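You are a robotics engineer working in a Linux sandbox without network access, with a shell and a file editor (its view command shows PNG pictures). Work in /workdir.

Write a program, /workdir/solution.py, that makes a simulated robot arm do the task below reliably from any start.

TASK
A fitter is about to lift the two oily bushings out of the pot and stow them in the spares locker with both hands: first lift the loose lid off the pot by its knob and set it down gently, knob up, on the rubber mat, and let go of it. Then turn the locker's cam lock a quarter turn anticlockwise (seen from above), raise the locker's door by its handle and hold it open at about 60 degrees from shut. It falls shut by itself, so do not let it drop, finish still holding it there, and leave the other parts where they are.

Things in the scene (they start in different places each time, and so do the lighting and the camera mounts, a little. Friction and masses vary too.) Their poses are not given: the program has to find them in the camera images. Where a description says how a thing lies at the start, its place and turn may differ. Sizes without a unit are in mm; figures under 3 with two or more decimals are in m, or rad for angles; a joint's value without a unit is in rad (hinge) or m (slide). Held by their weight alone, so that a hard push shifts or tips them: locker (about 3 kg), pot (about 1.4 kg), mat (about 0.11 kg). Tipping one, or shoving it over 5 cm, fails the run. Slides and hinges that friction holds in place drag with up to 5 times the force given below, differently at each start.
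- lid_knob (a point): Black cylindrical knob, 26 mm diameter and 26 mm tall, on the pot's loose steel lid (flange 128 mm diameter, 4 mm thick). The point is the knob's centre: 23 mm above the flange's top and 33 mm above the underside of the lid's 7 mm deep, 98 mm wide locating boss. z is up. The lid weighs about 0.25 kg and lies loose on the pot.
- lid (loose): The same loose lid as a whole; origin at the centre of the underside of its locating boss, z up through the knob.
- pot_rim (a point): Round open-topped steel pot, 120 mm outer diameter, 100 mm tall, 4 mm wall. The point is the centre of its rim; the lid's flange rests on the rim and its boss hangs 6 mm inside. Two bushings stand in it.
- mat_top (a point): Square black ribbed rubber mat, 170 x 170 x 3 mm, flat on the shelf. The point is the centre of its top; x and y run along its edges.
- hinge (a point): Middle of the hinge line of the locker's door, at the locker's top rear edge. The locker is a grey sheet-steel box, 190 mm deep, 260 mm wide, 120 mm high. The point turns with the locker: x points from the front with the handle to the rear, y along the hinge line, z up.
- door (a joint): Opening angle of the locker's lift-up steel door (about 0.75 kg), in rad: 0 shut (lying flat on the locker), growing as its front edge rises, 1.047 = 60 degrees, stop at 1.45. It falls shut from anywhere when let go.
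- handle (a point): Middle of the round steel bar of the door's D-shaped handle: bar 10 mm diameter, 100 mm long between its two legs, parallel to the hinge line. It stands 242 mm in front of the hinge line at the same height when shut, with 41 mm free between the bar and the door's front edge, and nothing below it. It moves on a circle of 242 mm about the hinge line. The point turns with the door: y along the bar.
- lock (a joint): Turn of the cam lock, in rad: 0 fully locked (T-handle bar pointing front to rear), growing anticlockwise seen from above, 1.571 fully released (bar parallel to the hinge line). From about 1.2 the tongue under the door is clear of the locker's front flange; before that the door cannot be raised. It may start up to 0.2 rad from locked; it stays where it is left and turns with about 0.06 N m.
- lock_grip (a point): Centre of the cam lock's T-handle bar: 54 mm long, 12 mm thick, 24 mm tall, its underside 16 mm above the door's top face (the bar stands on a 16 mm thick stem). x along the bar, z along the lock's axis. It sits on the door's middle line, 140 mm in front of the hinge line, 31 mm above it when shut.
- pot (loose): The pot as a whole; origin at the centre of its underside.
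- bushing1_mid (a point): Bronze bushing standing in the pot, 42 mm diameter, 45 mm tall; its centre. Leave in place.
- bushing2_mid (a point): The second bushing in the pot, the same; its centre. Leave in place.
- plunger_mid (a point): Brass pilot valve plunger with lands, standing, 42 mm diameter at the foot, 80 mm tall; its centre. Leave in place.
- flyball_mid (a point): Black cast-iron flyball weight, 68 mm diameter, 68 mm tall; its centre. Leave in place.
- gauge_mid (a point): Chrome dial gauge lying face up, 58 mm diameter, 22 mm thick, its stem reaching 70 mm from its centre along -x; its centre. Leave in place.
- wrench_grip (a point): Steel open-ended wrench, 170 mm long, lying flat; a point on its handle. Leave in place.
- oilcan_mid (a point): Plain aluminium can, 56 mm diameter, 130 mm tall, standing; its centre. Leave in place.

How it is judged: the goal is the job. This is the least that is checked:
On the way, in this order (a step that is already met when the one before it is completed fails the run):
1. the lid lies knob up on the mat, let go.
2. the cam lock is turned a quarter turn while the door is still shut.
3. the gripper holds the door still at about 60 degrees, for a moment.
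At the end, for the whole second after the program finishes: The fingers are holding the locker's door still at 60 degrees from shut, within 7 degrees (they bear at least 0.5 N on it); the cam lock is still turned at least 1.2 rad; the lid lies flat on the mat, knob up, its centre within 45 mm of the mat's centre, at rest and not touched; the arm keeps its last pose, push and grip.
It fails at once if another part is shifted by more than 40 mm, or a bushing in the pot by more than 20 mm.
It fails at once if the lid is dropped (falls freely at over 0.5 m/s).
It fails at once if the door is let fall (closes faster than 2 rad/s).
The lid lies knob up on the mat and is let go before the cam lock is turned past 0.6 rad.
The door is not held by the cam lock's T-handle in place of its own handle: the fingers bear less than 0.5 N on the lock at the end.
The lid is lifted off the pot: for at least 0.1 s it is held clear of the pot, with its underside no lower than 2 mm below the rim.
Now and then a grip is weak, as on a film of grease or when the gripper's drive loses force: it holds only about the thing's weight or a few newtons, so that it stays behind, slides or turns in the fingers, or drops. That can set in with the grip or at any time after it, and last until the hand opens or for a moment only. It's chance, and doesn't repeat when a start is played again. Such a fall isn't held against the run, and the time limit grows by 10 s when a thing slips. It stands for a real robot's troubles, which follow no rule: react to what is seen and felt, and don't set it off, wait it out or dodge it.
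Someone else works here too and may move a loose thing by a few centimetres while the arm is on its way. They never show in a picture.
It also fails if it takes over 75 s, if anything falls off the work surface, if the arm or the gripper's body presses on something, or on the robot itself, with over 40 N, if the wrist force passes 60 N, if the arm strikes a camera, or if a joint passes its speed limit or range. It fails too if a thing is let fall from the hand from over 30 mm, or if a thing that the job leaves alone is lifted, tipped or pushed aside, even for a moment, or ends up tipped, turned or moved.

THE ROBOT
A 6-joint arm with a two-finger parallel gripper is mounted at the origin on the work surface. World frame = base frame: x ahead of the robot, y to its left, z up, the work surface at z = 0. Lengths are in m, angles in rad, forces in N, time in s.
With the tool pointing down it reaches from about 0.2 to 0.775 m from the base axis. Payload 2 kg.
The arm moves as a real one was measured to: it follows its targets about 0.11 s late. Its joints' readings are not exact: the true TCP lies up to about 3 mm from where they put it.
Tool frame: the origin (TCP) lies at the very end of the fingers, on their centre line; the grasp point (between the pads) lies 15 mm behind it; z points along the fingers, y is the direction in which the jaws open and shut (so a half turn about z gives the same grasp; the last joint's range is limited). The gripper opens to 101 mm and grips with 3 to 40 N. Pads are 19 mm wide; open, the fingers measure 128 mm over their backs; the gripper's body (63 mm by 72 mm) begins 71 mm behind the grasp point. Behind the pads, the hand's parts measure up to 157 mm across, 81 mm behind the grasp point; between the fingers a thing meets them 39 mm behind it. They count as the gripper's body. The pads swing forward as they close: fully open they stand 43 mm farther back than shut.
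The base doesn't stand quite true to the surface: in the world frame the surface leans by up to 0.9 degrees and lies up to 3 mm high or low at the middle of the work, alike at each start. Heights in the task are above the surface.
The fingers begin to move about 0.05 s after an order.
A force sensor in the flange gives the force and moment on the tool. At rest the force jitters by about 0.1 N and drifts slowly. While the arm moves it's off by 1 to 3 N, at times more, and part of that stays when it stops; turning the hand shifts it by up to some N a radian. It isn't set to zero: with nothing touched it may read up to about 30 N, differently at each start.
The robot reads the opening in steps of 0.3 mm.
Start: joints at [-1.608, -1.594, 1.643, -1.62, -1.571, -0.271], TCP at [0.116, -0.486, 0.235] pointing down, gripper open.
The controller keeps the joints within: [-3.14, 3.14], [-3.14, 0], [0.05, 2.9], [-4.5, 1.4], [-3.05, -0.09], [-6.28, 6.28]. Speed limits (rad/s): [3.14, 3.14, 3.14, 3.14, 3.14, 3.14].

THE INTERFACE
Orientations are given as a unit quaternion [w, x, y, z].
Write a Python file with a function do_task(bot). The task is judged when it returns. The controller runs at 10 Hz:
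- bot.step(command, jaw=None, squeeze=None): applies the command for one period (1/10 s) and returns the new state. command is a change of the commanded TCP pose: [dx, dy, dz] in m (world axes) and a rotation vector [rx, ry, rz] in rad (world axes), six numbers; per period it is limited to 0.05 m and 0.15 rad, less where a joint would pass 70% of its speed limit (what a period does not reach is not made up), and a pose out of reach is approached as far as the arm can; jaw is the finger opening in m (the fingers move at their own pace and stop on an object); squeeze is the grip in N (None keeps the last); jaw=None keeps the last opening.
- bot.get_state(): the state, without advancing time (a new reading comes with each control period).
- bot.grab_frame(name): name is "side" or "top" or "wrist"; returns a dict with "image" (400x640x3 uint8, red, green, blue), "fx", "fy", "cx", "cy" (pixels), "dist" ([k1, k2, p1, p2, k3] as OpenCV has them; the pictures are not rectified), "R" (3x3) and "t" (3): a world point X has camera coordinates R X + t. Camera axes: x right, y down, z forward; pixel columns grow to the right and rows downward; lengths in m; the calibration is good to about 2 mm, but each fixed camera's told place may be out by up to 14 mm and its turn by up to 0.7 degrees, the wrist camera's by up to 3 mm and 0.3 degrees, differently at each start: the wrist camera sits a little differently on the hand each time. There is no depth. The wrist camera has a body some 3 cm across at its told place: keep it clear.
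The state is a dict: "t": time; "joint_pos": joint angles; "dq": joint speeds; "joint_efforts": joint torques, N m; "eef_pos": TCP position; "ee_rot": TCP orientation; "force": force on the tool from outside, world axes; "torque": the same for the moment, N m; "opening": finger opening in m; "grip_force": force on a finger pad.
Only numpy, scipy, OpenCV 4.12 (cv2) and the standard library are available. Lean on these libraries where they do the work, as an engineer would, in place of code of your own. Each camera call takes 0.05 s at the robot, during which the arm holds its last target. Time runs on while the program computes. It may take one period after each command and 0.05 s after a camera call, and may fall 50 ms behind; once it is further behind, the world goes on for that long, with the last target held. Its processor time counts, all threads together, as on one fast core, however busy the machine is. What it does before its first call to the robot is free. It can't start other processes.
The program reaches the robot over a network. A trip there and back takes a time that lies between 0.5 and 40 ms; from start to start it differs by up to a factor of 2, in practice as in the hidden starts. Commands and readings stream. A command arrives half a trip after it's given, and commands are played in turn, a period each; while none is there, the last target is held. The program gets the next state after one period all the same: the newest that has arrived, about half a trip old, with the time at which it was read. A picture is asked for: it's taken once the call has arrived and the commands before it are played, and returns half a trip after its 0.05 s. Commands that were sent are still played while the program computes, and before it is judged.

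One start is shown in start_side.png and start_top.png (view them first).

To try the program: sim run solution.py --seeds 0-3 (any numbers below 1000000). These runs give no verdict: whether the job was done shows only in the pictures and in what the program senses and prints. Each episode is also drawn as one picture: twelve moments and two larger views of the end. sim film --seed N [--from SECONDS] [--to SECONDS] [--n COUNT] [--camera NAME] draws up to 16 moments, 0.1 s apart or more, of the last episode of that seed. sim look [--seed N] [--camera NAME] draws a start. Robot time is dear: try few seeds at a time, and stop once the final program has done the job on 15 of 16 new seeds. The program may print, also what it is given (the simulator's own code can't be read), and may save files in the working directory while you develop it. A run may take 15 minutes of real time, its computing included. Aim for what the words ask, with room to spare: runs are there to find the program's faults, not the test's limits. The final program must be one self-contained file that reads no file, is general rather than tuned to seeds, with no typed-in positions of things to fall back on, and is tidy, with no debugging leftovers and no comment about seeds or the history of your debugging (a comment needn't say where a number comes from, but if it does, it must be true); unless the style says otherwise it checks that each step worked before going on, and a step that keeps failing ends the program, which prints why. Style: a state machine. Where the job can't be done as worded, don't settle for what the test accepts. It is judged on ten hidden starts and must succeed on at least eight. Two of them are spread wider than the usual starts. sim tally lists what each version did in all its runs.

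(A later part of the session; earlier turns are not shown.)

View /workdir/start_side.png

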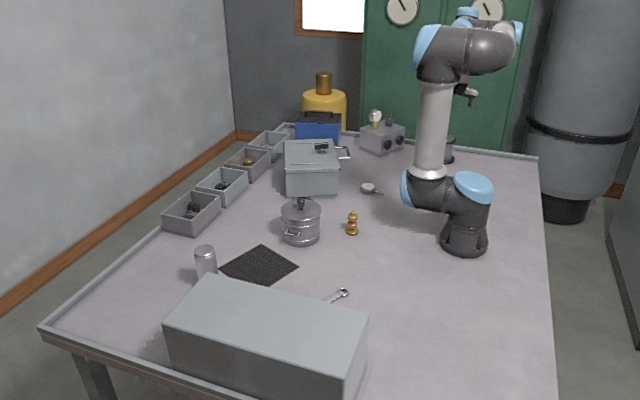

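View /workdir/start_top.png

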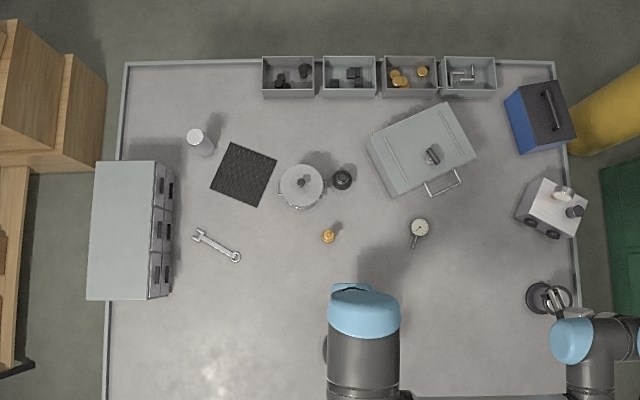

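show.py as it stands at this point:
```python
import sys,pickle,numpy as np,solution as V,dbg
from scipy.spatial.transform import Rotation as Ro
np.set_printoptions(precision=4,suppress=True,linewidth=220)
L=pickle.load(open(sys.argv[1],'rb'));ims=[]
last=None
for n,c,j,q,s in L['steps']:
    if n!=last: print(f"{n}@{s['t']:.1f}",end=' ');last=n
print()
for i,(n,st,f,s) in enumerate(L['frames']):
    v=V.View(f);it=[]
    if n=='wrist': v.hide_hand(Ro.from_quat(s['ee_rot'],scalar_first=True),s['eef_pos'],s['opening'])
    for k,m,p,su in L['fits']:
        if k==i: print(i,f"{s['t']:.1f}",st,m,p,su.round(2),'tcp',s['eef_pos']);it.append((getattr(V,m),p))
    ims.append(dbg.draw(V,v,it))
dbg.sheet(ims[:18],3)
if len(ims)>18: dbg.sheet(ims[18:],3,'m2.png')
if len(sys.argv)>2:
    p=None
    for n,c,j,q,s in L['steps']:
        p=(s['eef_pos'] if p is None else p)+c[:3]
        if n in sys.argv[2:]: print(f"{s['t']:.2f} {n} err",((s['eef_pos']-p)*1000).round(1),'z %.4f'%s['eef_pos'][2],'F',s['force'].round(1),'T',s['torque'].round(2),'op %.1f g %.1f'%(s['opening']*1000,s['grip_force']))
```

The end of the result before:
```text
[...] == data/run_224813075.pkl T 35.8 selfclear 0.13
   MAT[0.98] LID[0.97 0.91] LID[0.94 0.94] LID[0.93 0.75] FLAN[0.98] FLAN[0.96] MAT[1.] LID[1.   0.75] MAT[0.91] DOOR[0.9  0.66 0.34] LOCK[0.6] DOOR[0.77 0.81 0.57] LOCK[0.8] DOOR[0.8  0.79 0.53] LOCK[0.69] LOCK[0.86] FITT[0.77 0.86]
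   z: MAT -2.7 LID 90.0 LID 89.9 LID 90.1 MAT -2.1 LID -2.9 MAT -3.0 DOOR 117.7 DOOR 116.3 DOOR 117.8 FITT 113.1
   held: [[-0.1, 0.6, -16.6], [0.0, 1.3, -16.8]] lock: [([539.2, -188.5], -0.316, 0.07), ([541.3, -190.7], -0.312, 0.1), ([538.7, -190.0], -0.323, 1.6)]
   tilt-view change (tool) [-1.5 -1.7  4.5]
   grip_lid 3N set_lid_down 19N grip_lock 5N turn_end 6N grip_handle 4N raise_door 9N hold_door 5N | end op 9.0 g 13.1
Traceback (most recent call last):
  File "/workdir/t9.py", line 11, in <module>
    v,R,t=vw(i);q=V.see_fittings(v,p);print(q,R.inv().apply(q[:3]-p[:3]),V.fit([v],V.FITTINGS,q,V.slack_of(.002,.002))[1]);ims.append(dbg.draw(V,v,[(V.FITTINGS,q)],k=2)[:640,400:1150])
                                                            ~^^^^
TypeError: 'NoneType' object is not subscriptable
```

```bash
cd /workdir; python3 show.py data/run_224838355.pkl lift_lid | tail -8; python3 show.py data/run_224813966.pkl grip_handle raise_door | tail -62; cat > t10.py <<'E'
import sys,pickle,numpy as np,solution as V,dbg
from scipy.spatial.transform import Rotation as Ro
ims=[]
for fn in sys.argv[1:]:
    L=pickle.load(open(fn,'rb'))
    ks=[k for k,m,p,su in L['fits'] if m=='DOOR'][1:3]+[k for k,m,p,su in L['fits'] if m=='FITTINGS'][:1]
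    for k in ks:
        v=V.View(L['frames'][k][2]);it=[(getattr(V,m),p) for kk,m,p,su in L['fits'] if kk==k]
        if len(it[-1][0])==2: it=it[-1:]
        ims.append(dbg.draw(V,v,it,k=2)[130:600,430:1030])
dbg.sheet(ims,3,'m2.png')
E
python3 t10.py $(grep -o 'data/run_[0-9]*.pklx*' out.txt)
```

View /workdir/m2.png

View /workdir/pics/film_7_2.png

```text
18.30 lift_lid err [ -0.3   0.  -10.5] z 0.1562 F [ -0.7  -0.8 -13.2] T [ 0.2  -0.   -0.01] op 24.9 g 27.2
18.40 lift_lid err [-0.3  0.  -7.8] z 0.1647 F [ -0.6  -1.3 -13.6] T [ 0.19 -0.   -0.01] op 24.9 g 27.2
18.50 lift_lid err [-0.3  0.  -3.8] z 0.1708 F [ -0.4  -0.3 -13.6] T [ 0.2   0.   -0.01] op 24.9 g 27.2
18.60 lift_lid err [-0.4  0.1 -0.9] z 0.1737 F [ -0.7  -1.  -13.8] T [ 0.2   0.01 -0.01] op 24.9 g 27.2
18.70 lift_lid err [-0.4 -0.  -0.3] z 0.1743 F [ -0.6  -1.5 -13.5] T [ 0.19  0.   -0.02] op 24.9 g 27.2
18.80 lift_lid err [-0.4 -0.1 -0.3] z 0.1744 F [ -0.4  -1.  -13.7] T [ 0.18 -0.04 -0.01] op 24.9 g 27.2
18.90 lift_lid err [-0.4 -0.  -0.3] z 0.1743 F [ -0.5  -0.9 -13.9] T [ 0.19 -0.05 -0.01] op 24.9 g 27.2
19.00 lift_lid err [-0.4 -0.1 -0.3] z 0.1743 F [ -0.7  -1.  -13.9] T [ 0.19 -0.03  0.  ] op 24.9 g 27.2
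29.51 grip_handle err [-0.4 -0.1  0.1] z 0.1499 F [ 2.4 -1.2  0. ] T [ 0.16  0.85 -0.02] op 32.1 g 0.0
29.67 grip_handle err [-0.6  0.   0.9] z 0.1497 F [ 2.6 -1.2  0. ] T [ 0.16  0.83 -0.01] op 32.1 g 0.0
29.77 grip_handle err [-1.3  0.   2.8] z 0.1486 F [ 2.3 -1.1 -0.2] T [ 0.14  0.82 -0.01] op 32.1 g 0.0
29.87 grip_handle err [-1.9  0.2  4.4] z 0.1459 F [ 2.1 -1.2  0.2] T [0.15 0.82 0.01] op 32.1 g 0.0
29.97 grip_handle err [-2.4  0.3  5.5] z 0.1417 F [ 1.9 -1.6  0.8] T [0.14 0.84 0.01] op 32.1 g 0.0
30.07 grip_handle err [-2.7  0.3  6.3] z 0.1366 F [ 1.7 -1.4  0.1] T [ 0.16  0.85 -0.01] op 32.1 g 0.0
30.17 grip_handle err [-2.8  0.4  6.6] z 0.1307 F [ 2.3 -1.4  0.6] T [ 0.16  0.83 -0.03] op 32.1 g 0.0
30.27 grip_handle err [-2.8  0.3  6.5] z 0.1247 F [ 1.6 -1.2 -0. ] T [ 0.16  0.85 -0.01] op 32.1 g 0.0
30.37 grip_handle err [-2.6  0.3  5.9] z 0.1187 F [ 1.9 -1.5  0.1] T [ 0.15  0.83 -0.  ] op 32.1 g 0.0
30.47 grip_handle err [-2.2  0.3  5. ] z 0.1134 F [ 2.1 -2.1 -0.4] T [ 0.16  0.83 -0.01] op 32.1 g 0.0
30.57 grip_handle err [-1.7  0.2  3.5] z 0.1091 F [ 2.1 -1.5 -0.2] T [ 0.14  0.85 -0.02] op 32.1 g 0.0
30.67 grip_handle err [-1.   0.1  1.6] z 0.1061 F [ 2.1 -1.4  0. ] T [ 0.16  0.87 -0.01] op 32.1 g 0.0
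30.77 grip_handle err [-0.5  0.   0.3] z 0.1048 F [ 2.  -1.5  0.2] T [ 0.14  0.85 -0.01] op 32.1 g 0.0
30.87 grip_handle err [-0.3 -0.   0.1] z 0.1046 F [ 1.9 -1.  -0.1] T [0.15 0.84 0.01] op 32.1 g 0.0
30.97 grip_handle err [-0.3 -0.   0. ] z 0.1046 F [ 2.  -1.1  0.2] T [0.15 0.84 0.01] op 28.0 g 0.0
31.07 grip_handle err [-0.3 -0.1  0.1] z 0.1046 F [ 6.9 -1.9  5.9] T [-0.27 -1.65 -0.01] op 15.6 g 4.2
31.17 grip_handle err [ 0.6 -0.4  1.2] z 0.1057 F [ 7.6 -1.6  6.6] T [-0.1  -1.82  0.14] op 12.1 g 4.1
31.27 grip_handle err [ 0.5 -0.4  1.2] z 0.1057 F [ 8.  -1.7  6.3] T [-0.14 -1.85  0.11] op 12.1 g 4.1
31.37 grip_handle err [ 0.2 -0.3  1. ] z 0.1057 F [ 7.3 -1.5  6.2] T [-0.12 -1.79  0.11] op 12.1 g 4.1
31.47 grip_handle err [-0.1 -0.3  0.8] z 0.1059 F [ 7.  -1.3  6.9] T [-0.09 -1.73  0.12] op 11.3 g 4.0
31.57 grip_handle err [ 0.1 -0.3  1. ] z 0.1063 F [ 6.  -0.7  8.7] T [ 0.03 -1.73  0.2 ] op 9.8 g 3.9
31.67 grip_handle err [ 0.4 -0.4  1.2] z 0.1065 F [-3.2  3.5 15.4] T [ 1.01 -0.27  0.6 ] op 8.7 g 18.0
31.77 grip_handle err [ 0.4 -0.4  1.2] z 0.1065 F [-3.9  3.8 16. ] T [ 1.12 -0.12  0.64] op 8.7 g 18.1
31.87 grip_handle err [ 0.4 -0.4  1.3] z 0.1066 F [-3.4  3.3 15.5] T [ 0.97 -0.28  0.58] op 8.7 g 18.0
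31.97 raise_door err [ 0.5 -0.6  0.8] z 0.1066 F [-0.1  1.4 11.8] T [ 0.53 -0.58  0.35] op 8.7 g 17.5
32.07 raise_door err [ 0.3 -0.4 -0.5] z 0.1068 F [ 6.8 -2.8  0.6] T [-0.37 -0.7  -0.14] op 8.7 g 16.1
32.17 raise_door err [-0.4  0.1 -2.4] z 0.1074 F [ 5.2 -2.7 -5.1] T [-0.07  0.62 -0.11] op 8.7 g 15.7
32.27 raise_door err [-0.5  0.1 -3.6] z 0.1095 F [ 5.  -2.5 -5.1] T [-0.06  0.79 -0.11] op 8.7 g 15.7
32.37 raise_door err [-0.7  0.1 -4.6] z 0.1127 F [ 3.7 -3.  -5.3] T [-0.06  1.04 -0.15] op 8.7 g 15.7
32.47 raise_door err [-0.8  0.1 -5.5] z 0.1167 F [ 3.  -2.6 -5.3] T [-0.07  1.33 -0.19] op 8.7 g 15.7
32.57 raise_door err [-1.1  0.1 -6.4] z 0.1215 F [ 2.5 -3.3 -5.8] T [-0.17  1.68 -0.26] op 8.7 g 15.8
32.67 raise_door err [-1.4  0.1 -7.2] z 0.1270 F [ 1.3 -3.1 -4.9] T [-0.18  1.99 -0.3 ] op 8.7 g 15.8
32.77 raise_door err [-1.7  0.1 -7.9] z 0.1332 F [-0.3 -2.4 -5.1] T [-0.06  2.42 -0.29] op 8.7 g 15.8
32.87 raise_door err [-2.1  0.2 -8.6] z 0.1399 F [-2.1 -2.2 -5.8] T [ 0.11  2.75 -0.22] op 8.7 g 15.9
32.97 raise_door err [-2.5  0.4 -9.2] z 0.1472 F [-2.2 -2.1 -5.2] T [ 0.25  2.84 -0.15] op 8.7 g 15.9
33.07 raise_door err [-2.9  0.4 -9.6] z 0.1550 F [-2.4 -1.1 -4.5] T [ 0.35  2.89 -0.12] op 8.7 g 15.8
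33.17 raise_door err [-3.2  0.5 -9.9] z 0.1632 F [-2.7 -0.9 -4.6] T [ 0.36  2.81 -0.11] op 8.7 g 15.8
33.27 raise_door err [ -3.7   0.6 -10.2] z 0.1716 F [-2.2 -1.  -4.3] T [ 0.36  2.8  -0.1 ] op 8.7 g 15.7
33.37 raise_door err [ -4.1   0.6 -10.3] z 0.1804 F [-2.4 -1.6 -4. ] T [ 0.38  2.87 -0.1 ] op 8.7 g 15.7
33.47 raise_door err [ -4.6   0.7 -10.4] z 0.1893 F [-2.4 -1.4 -3.6] T [ 0.38  2.78 -0.09] op 8.7 g 15.6
33.57 raise_door err [ -5.    0.8 -10.4] z 0.1982 F [-2.3 -1.5 -2.6] T [ 0.35  2.76 -0.12] op 8.7 g 15.6
33.67 raise_door err [ -5.5   0.9 -10.4] z 0.2072 F [-2.  -0.6 -4.2] T [ 0.36  2.76 -0.11] op 8.7 g 15.5
33.77 raise_door err [ -5.9   0.9 -10.2] z 0.2161 F [-2.2 -1.2 -3. ] T [ 0.36  2.74 -0.11] op 8.7 g 15.5
33.87 raise_door err [ -6.2   1.  -10. ] z 0.2249 F [-3.1 -0.1 -3.1] T [ 0.36  2.7  -0.1 ] op 8.7 g 15.4
33.97 raise_door err [-6.6  1.  -9.6] z 0.2335 F [-2.8 -0.6 -2.5] T [ 0.36  2.64 -0.09] op 8.7 g 15.4
34.07 raise_door err [-6.9  1.1 -9.3] z 0.2418 F [-2.3 -1.1 -2.2] T [ 0.32  2.63 -0.12] op 8.7 g 15.3
34.17 raise_door err [-7.1  1.1 -8.9] z 0.2498 F [-2.8 -1.1 -2.7] T [ 0.36  2.63 -0.13] op 8.7 g 15.2
34.27 raise_door err [-7.3  1.2 -8.4] z 0.2575 F [-2.8 -1.  -2.3] T [ 0.36  2.68 -0.09] op 8.7 g 15.2
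34.37 raise_door err [-7.4  1.1 -7.9] z 0.2648 F [-3.4 -1.1 -1.4] T [ 0.34  2.5  -0.11] op 8.7 g 15.2
34.47 raise_door err [-7.4  1.2 -7.3] z 0.2715 F [-3.5 -0.5 -1.3] T [ 0.38  2.61 -0.1 ] op 8.7 g 15.1
34.57 raise_door err [-7.3  1.1 -6.8] z 0.2779 F [-3.1 -1.  -1.4] T [ 0.34  2.54 -0.12] op 8.7 g 15.1
34.67 raise_door err [-7.1  1.1 -6.2] z 0.2838 F [-3.3 -0.4 -0.1] T [ 0.38  2.53 -0.09] op 8.7 g 15.1
34.77 raise_door err [-6.9  1.  -5.6] z 0.2892 F [-3.5 -0.5 -0.5] T [ 0.31  2.35 -0.13] op 8.7 g 15.0
34.87 raise_door err [-6.6  1.  -4.9] z 0.2940 F [-3.4 -1.   0.1] T [ 0.31  2.3  -0.12] op 8.7 g 15.0
34.97 raise_door err [-6.2  0.9 -4.4] z 0.2983 F [-3.1 -0.4  1. ] T [ 0.32  2.3  -0.11] op 8.7 g 15.0
35.07 raise_door err [-5.7  0.8 -3.8] z 0.3022 F [-3.6 -0.4  0.9] T [ 0.29  2.23 -0.12] op 8.7 g 14.9
35.17 raise_door err [-5.1  0.7 -3.2] z 0.3055 F [-3.8 -1.2  1.4] T [ 0.29  2.17 -0.11] op 8.7 g 15.0
35.27 raise_door err [-4.5  0.6 -2.6] z 0.3084 F [-3.6 -0.5  1.2] T [ 0.29  2.17 -0.13] op 8.7 g 14.9
35.37 raise_door err [-3.8  0.5 -2.1] z 0.3107 F [-1.9 -0.7  1.5] T [ 0.23  2.1  -0.13] op 8.7 g 14.9
35.47 raise_door err [-3.   0.3 -1.5] z 0.3125 F [-3.1 -0.5  2.2] T [ 0.29  2.08 -0.1 ] op 8.7 g 15.0
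35.57 raise_door err [-2.2  0.1 -1.1] z 0.3138 F [-2.  -0.8  1.1] T [ 0.2   1.96 -0.15] op 8.7 g 14.8
35.67 raise_door err [-1.3 -0.1 -0.4] z 0.3148 F [-2.5 -1.   2.3] T [ 0.24  2.03 -0.14] op 8.7 g 15.1
```

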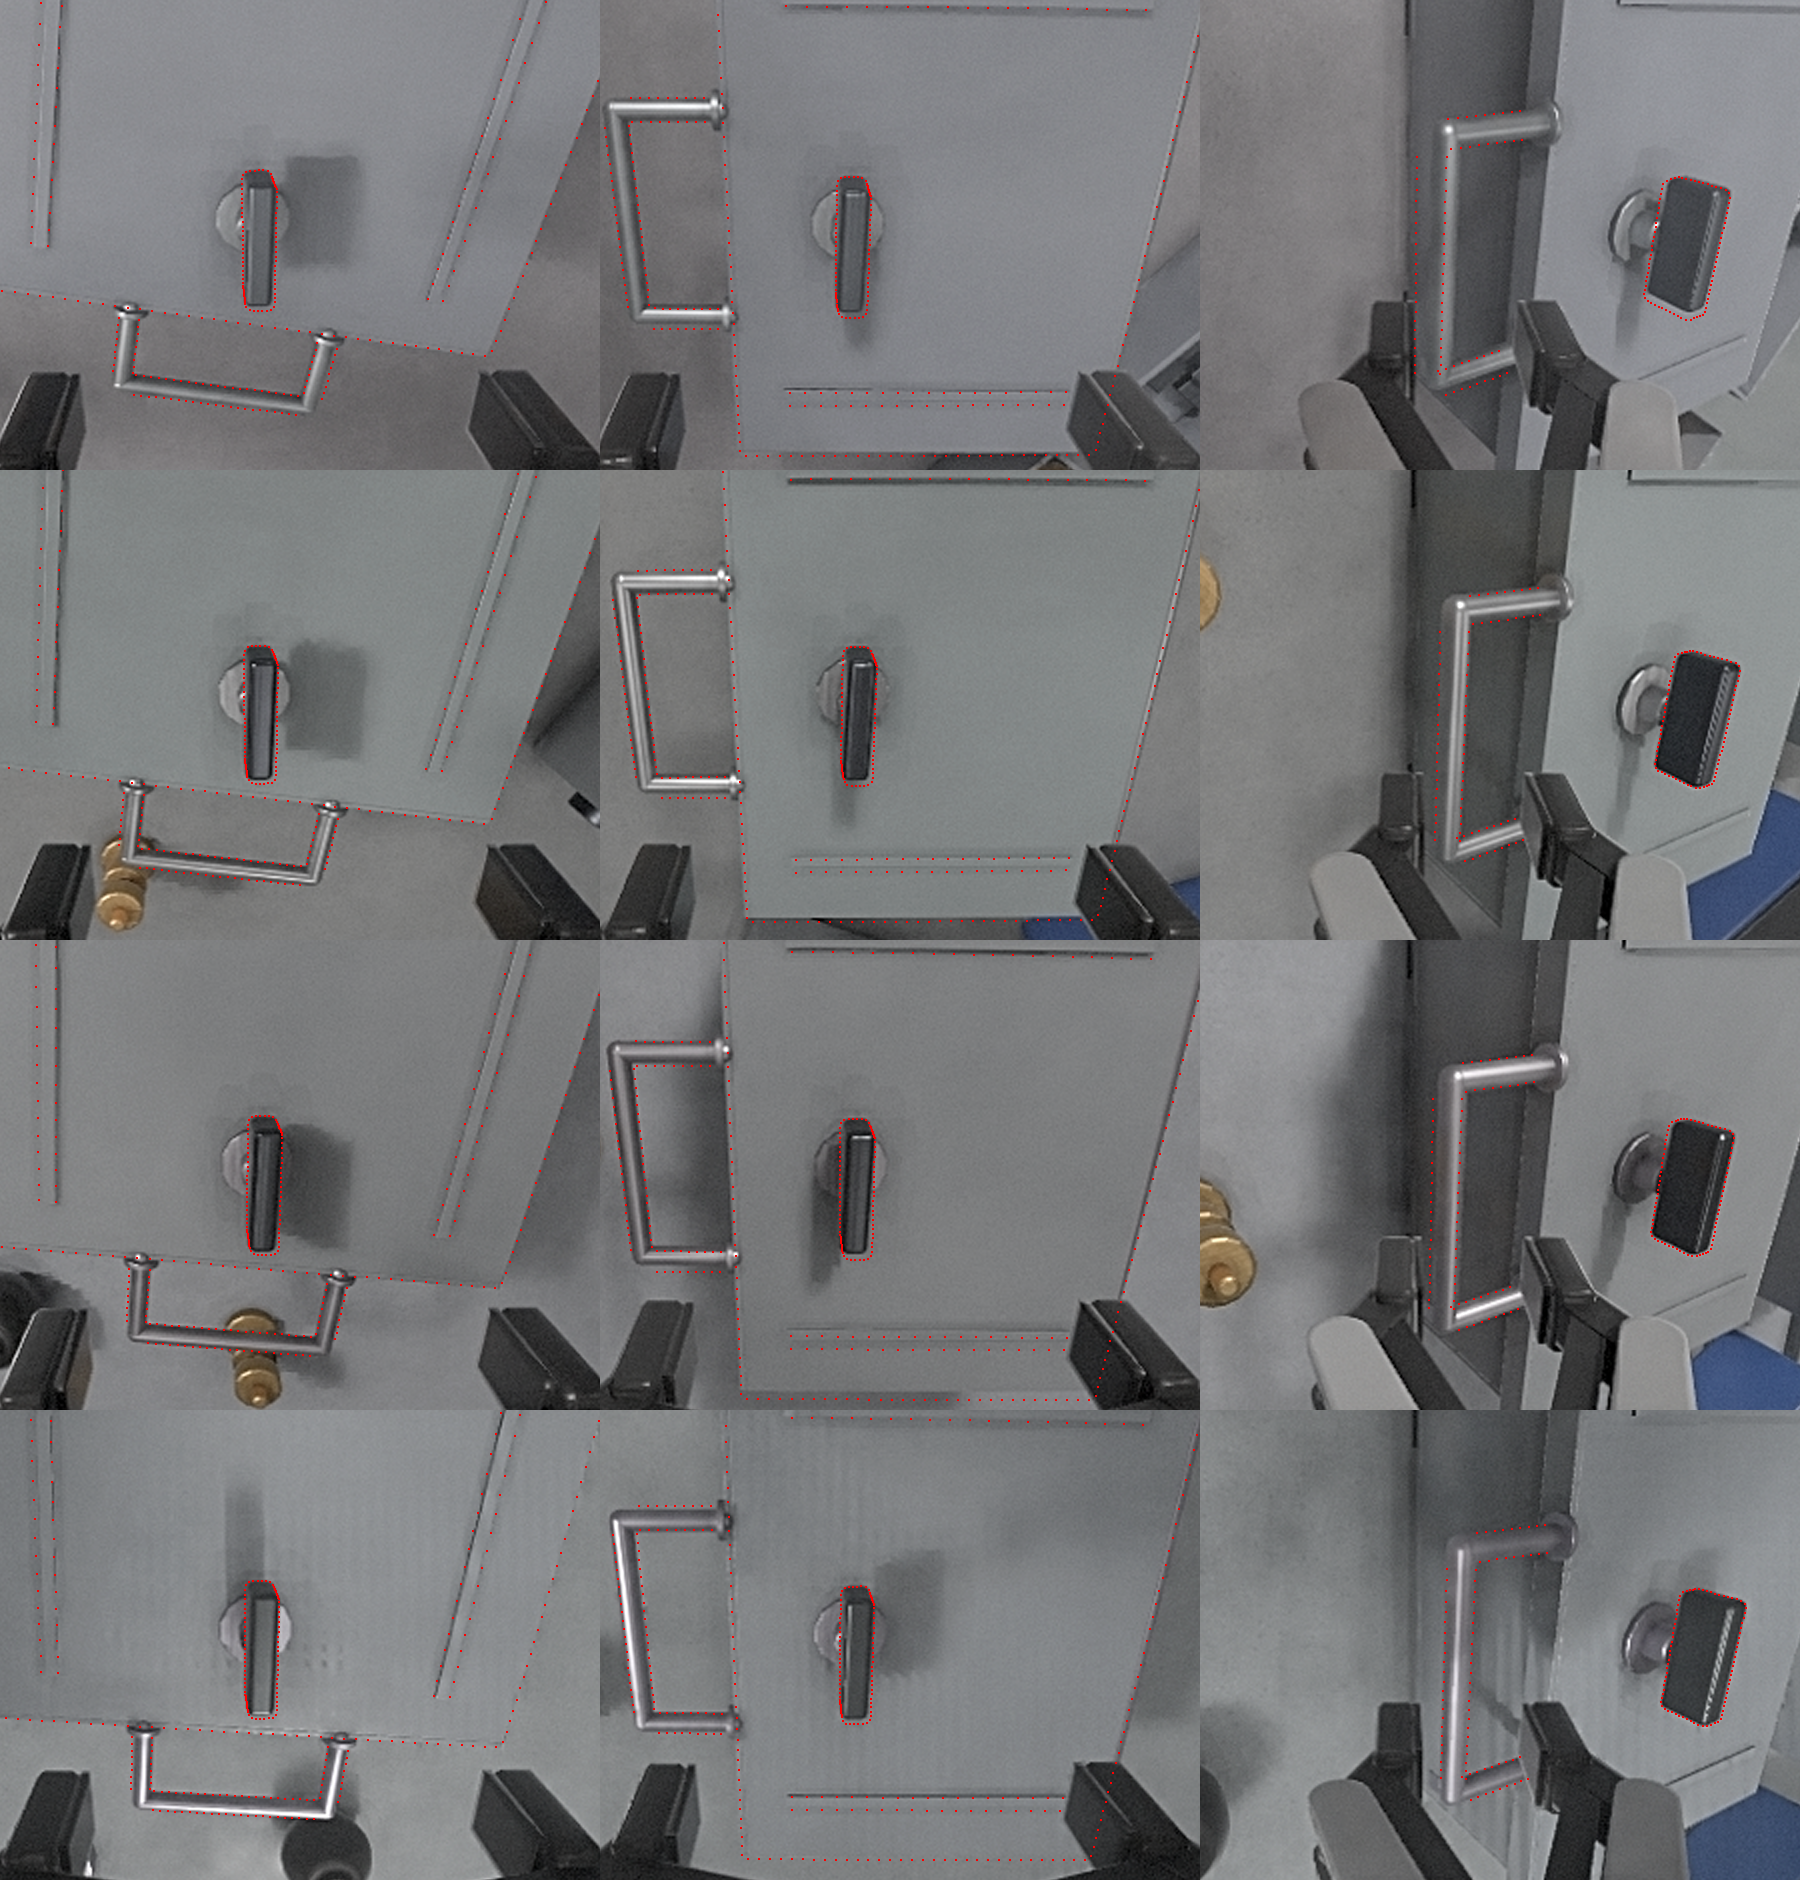

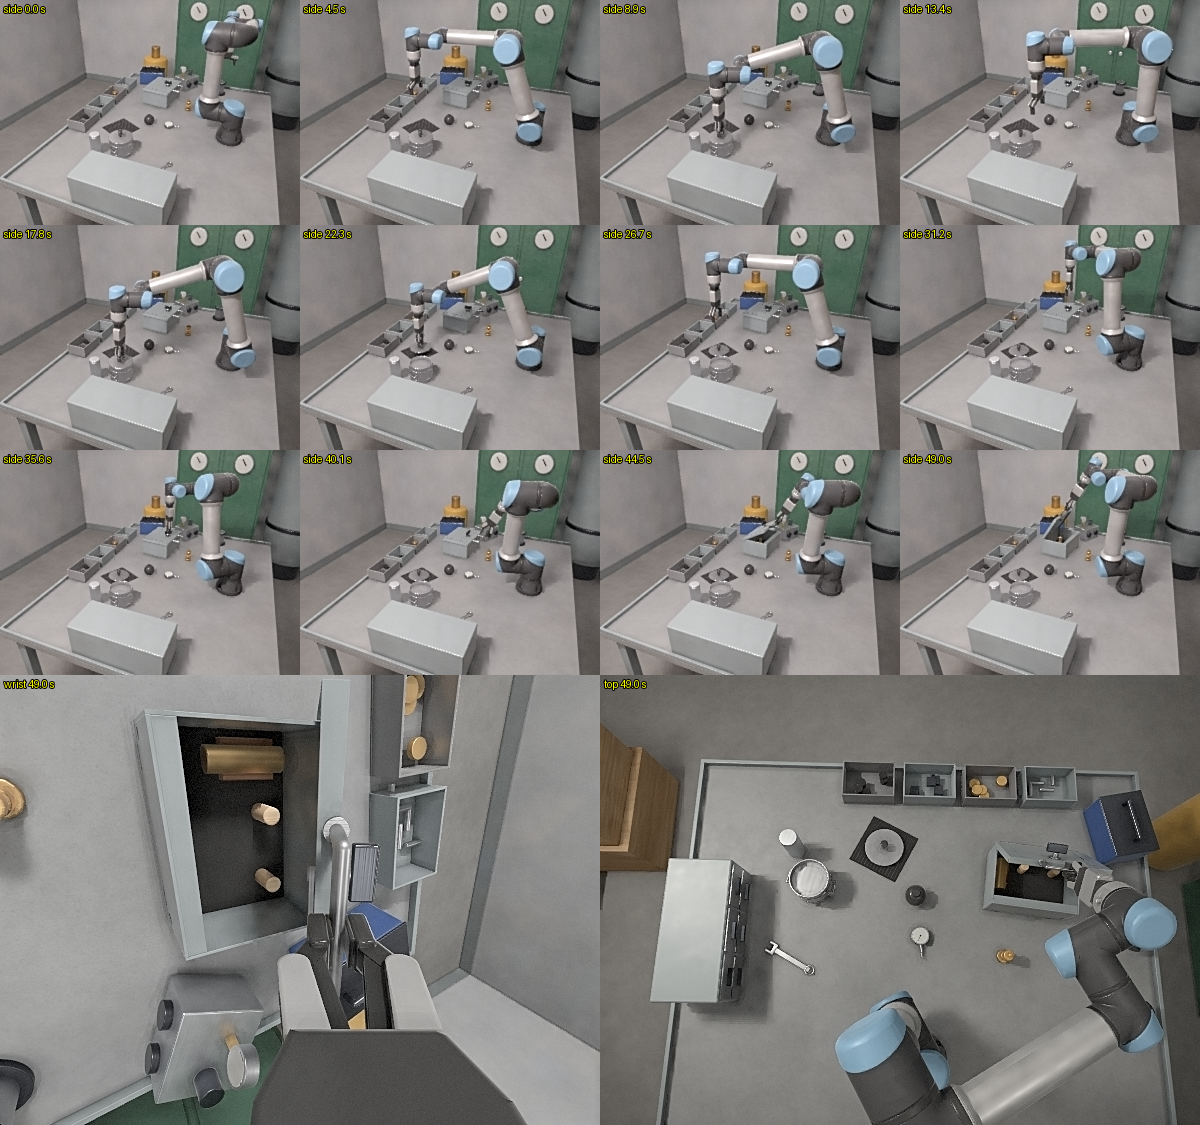

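```bash
cd /workdir; cat > cal.py <<'E'
import sys,glob,pickle,numpy as np,solution as V,dbg
from scipy.spatial.transform import Rotation as Ro
from scipy.optimize import least_squares
np.set_printoptions(precision=4,suppress=True,linewidth=220)
runs=[]
for fn in ['data/run_224814541.pkl','data/run_224838355.pkl','data/run_224813966.pkl','data/run_224813075.pkl']:
    L=pickle.load(open(fn,'rb'));vs=[]
    for k in sorted({k for k,m,p,su in L['fits'] if m=='LOCK_BAR'}):
        n,st,f,s=L['frames'][k];v=V.View(f);v.hide_hand(Ro.from_quat(s['ee_rot'],scalar_first=True),s['eef_pos'],s['opening']);v.R0,v.t0=v.R,v.t
        v.p=[p for kk,m,p,su in L['fits'] if kk==k and m=='LOCK_BAR'][-1].copy();v.tilted=st=='grip_handle';vs.append(v)
    runs.append(vs)
names='half front rear top riby ribz legy Tx Ty Tz lockx lockz'.split()
# trace each part / each side on its own so that the model's errors do not steer the tracing
for vs in runs:
    for v in vs:
        v.tr=[]
        for part in V.LOCKER:
            if v.tilted and part.edges is not V.lock_edges: continue
            q,_=V.fit([v],[part],v.p,V.slack_of(.002,.004,yaw=.003*(part.edges is not V.lock_edges),lock=.03))
            v.tr.append(V.trace(v,part,q,3 if part.edges is V.lock_edges else 2))
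nd=len(names)
def res(x,free):
    d=x[:nd];tilt=x[nd:nd+2];r=[];i=nd+2;pr=[]
    for vs in runs:
        y=x[i:i+11+3*len(vs)];i+=len(y);D=Ro.from_rotvec(y[8:11]).as_matrix();pr+=[y[5:8]/.0015,y[8:11]/.002,y[11:]/.0008]
        for j,v in enumerate(vs):
            p=vs[0].p.copy();p[:3]+=y[:3]+y[11+3*j:14+3*j]*(1 if v.tilted else .3);p[5]+=y[3];p[6]=p[6]+y[4] if j<2 else 1.571;p[3:5]=tilt
            v.R=D@v.R0;v.t=D@v.t0+y[5:8]
            for t in v.tr:
                P=t.points.copy();e=t.part.edges
                if e is V.door_edges: P[:,2]+=d[3];P[:,1]*=1+d[0]/.1325;P[:,0]+=np.where(P[:,0]<-.1,d[1],d[2])
                if e is V.rib_edges: P[:,2]+=d[5];P[:,1]+=np.sign(P[:,1])*d[4]
                if e is V.handle_edges: P[:,1]+=np.sign(P[:,1])*d[6]
                if e is V.lock_edges: P*=1+d[7:10]/V.LOCK_HALF;P+=V.turn(V.Z,-p[6]).apply([d[10],0,d[11]])
                r.append(V.misses(t._replace(points=P),p)*t.weights*.5)
    return np.concatenate(r+pr+[d/free])
n=nd+2+sum(11+3*len(vs) for vs in runs)
for free in (np.array([.005]*3+[1e-5,.005,.001,.003,.001,.001,.001,1e-5,1e-5]),np.array([.005]*3+[.002,.005,.002,.003,.001,.001,.001,.003,.003])):
    r=least_squares(res,np.zeros(n),loss='soft_l1',f_scale=.5,x_scale=1e-3,args=(free,),max_nfev=25)
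    print(dict(zip(names,(r.x[:nd]*1e3).round(1).tolist())),'tilt',r.x[nd:nd+2],r.cost);i=nd+2
    for vs in runs:
        y=r.x[i:i+11+3*len(vs)];i+=len(y);print('  z',vs[0].p[2]+y[2],'dxy',y[:2],'cam',y[5:11],'tiltview',y[-3:])
E
time python3 cal.py
```

```text
{'half': 2.1, 'front': -0.2, 'rear': 4.3, 'top': 0.0, 'riby': 1.4, 'ribz': 0.0, 'legy': 0.2, 'Tx': -0.2, 'Ty': -0.6, 'Tz': -0.2, 'lockx': 0.0, 'lockz': -0.0} tilt [ 0.0115 -0.0069] 354.5517511307052
  z 0.11706438222785057 dxy [ 0.0041 -0.    ] cam [-0.0016 -0.0003 -0.0025 -0.0019 -0.0029 -0.0009] tiltview [-0.0009  0.0001 -0.0015]
  z 0.11333801791006656 dxy [ 0.0006 -0.0018] cam [ 0.0003  0.0009 -0.0009 -0.0017 -0.0009 -0.0005] tiltview [-0.0006  0.     -0.0012]
  z 0.11674790552169172 dxy [-0.0007 -0.0028] cam [ 0.0001  0.0005 -0.0019 -0.0001 -0.0016 -0.0002] tiltview [-0.0012 -0.0001 -0.0021]
  z 0.11327250643321896 dxy [ 0.0003 -0.0039] cam [-0.001  -0.001   0.0004 -0.0026 -0.     -0.0001] tiltview [0.0003 0.0001 0.0011]
{'half': 3.6, 'front': 0.5, 'rear': 7.0, 'top': 0.0, 'riby': 2.6, 'ribz': -0.4, 'legy': 0.9, 'Tx': 0.1, 'Ty': -0.5, 'Tz': -0.0, 'lockx': 1.5, 'lockz': -0.9} tilt [ 0.013 -0.01 ] 342.3222405096153
  z 0.1173369417627183 dxy [ 0.003  -0.0009] cam [-0.0011  0.0001  0.     -0.0008 -0.0039 -0.0009] tiltview [-0.0003  0.0009 -0.0001]
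  z 0.11289172915864872 dxy [-0.0009 -0.0014] cam [ 0.0008  0.0013  0.0012 -0.001  -0.0006 -0.0004] tiltview [ 0.0001 -0.0001  0.0004]
  z 0.11584322517183945 dxy [-0.0021 -0.0026] cam [ 0.0002  0.0009  0.0001  0.0002 -0.0009 -0.0002] tiltview [-0.0001 -0.0001 -0.0001]
  z 0.11202828691022405 dxy [-0.0009 -0.0035] cam [-0.0009 -0.0003  0.0022 -0.0021  0.0004  0.    ] tiltview [0.0014 0.0001 0.0032]

real	0m20.076s
user	0m46.507s
sys	0m0.112s
```

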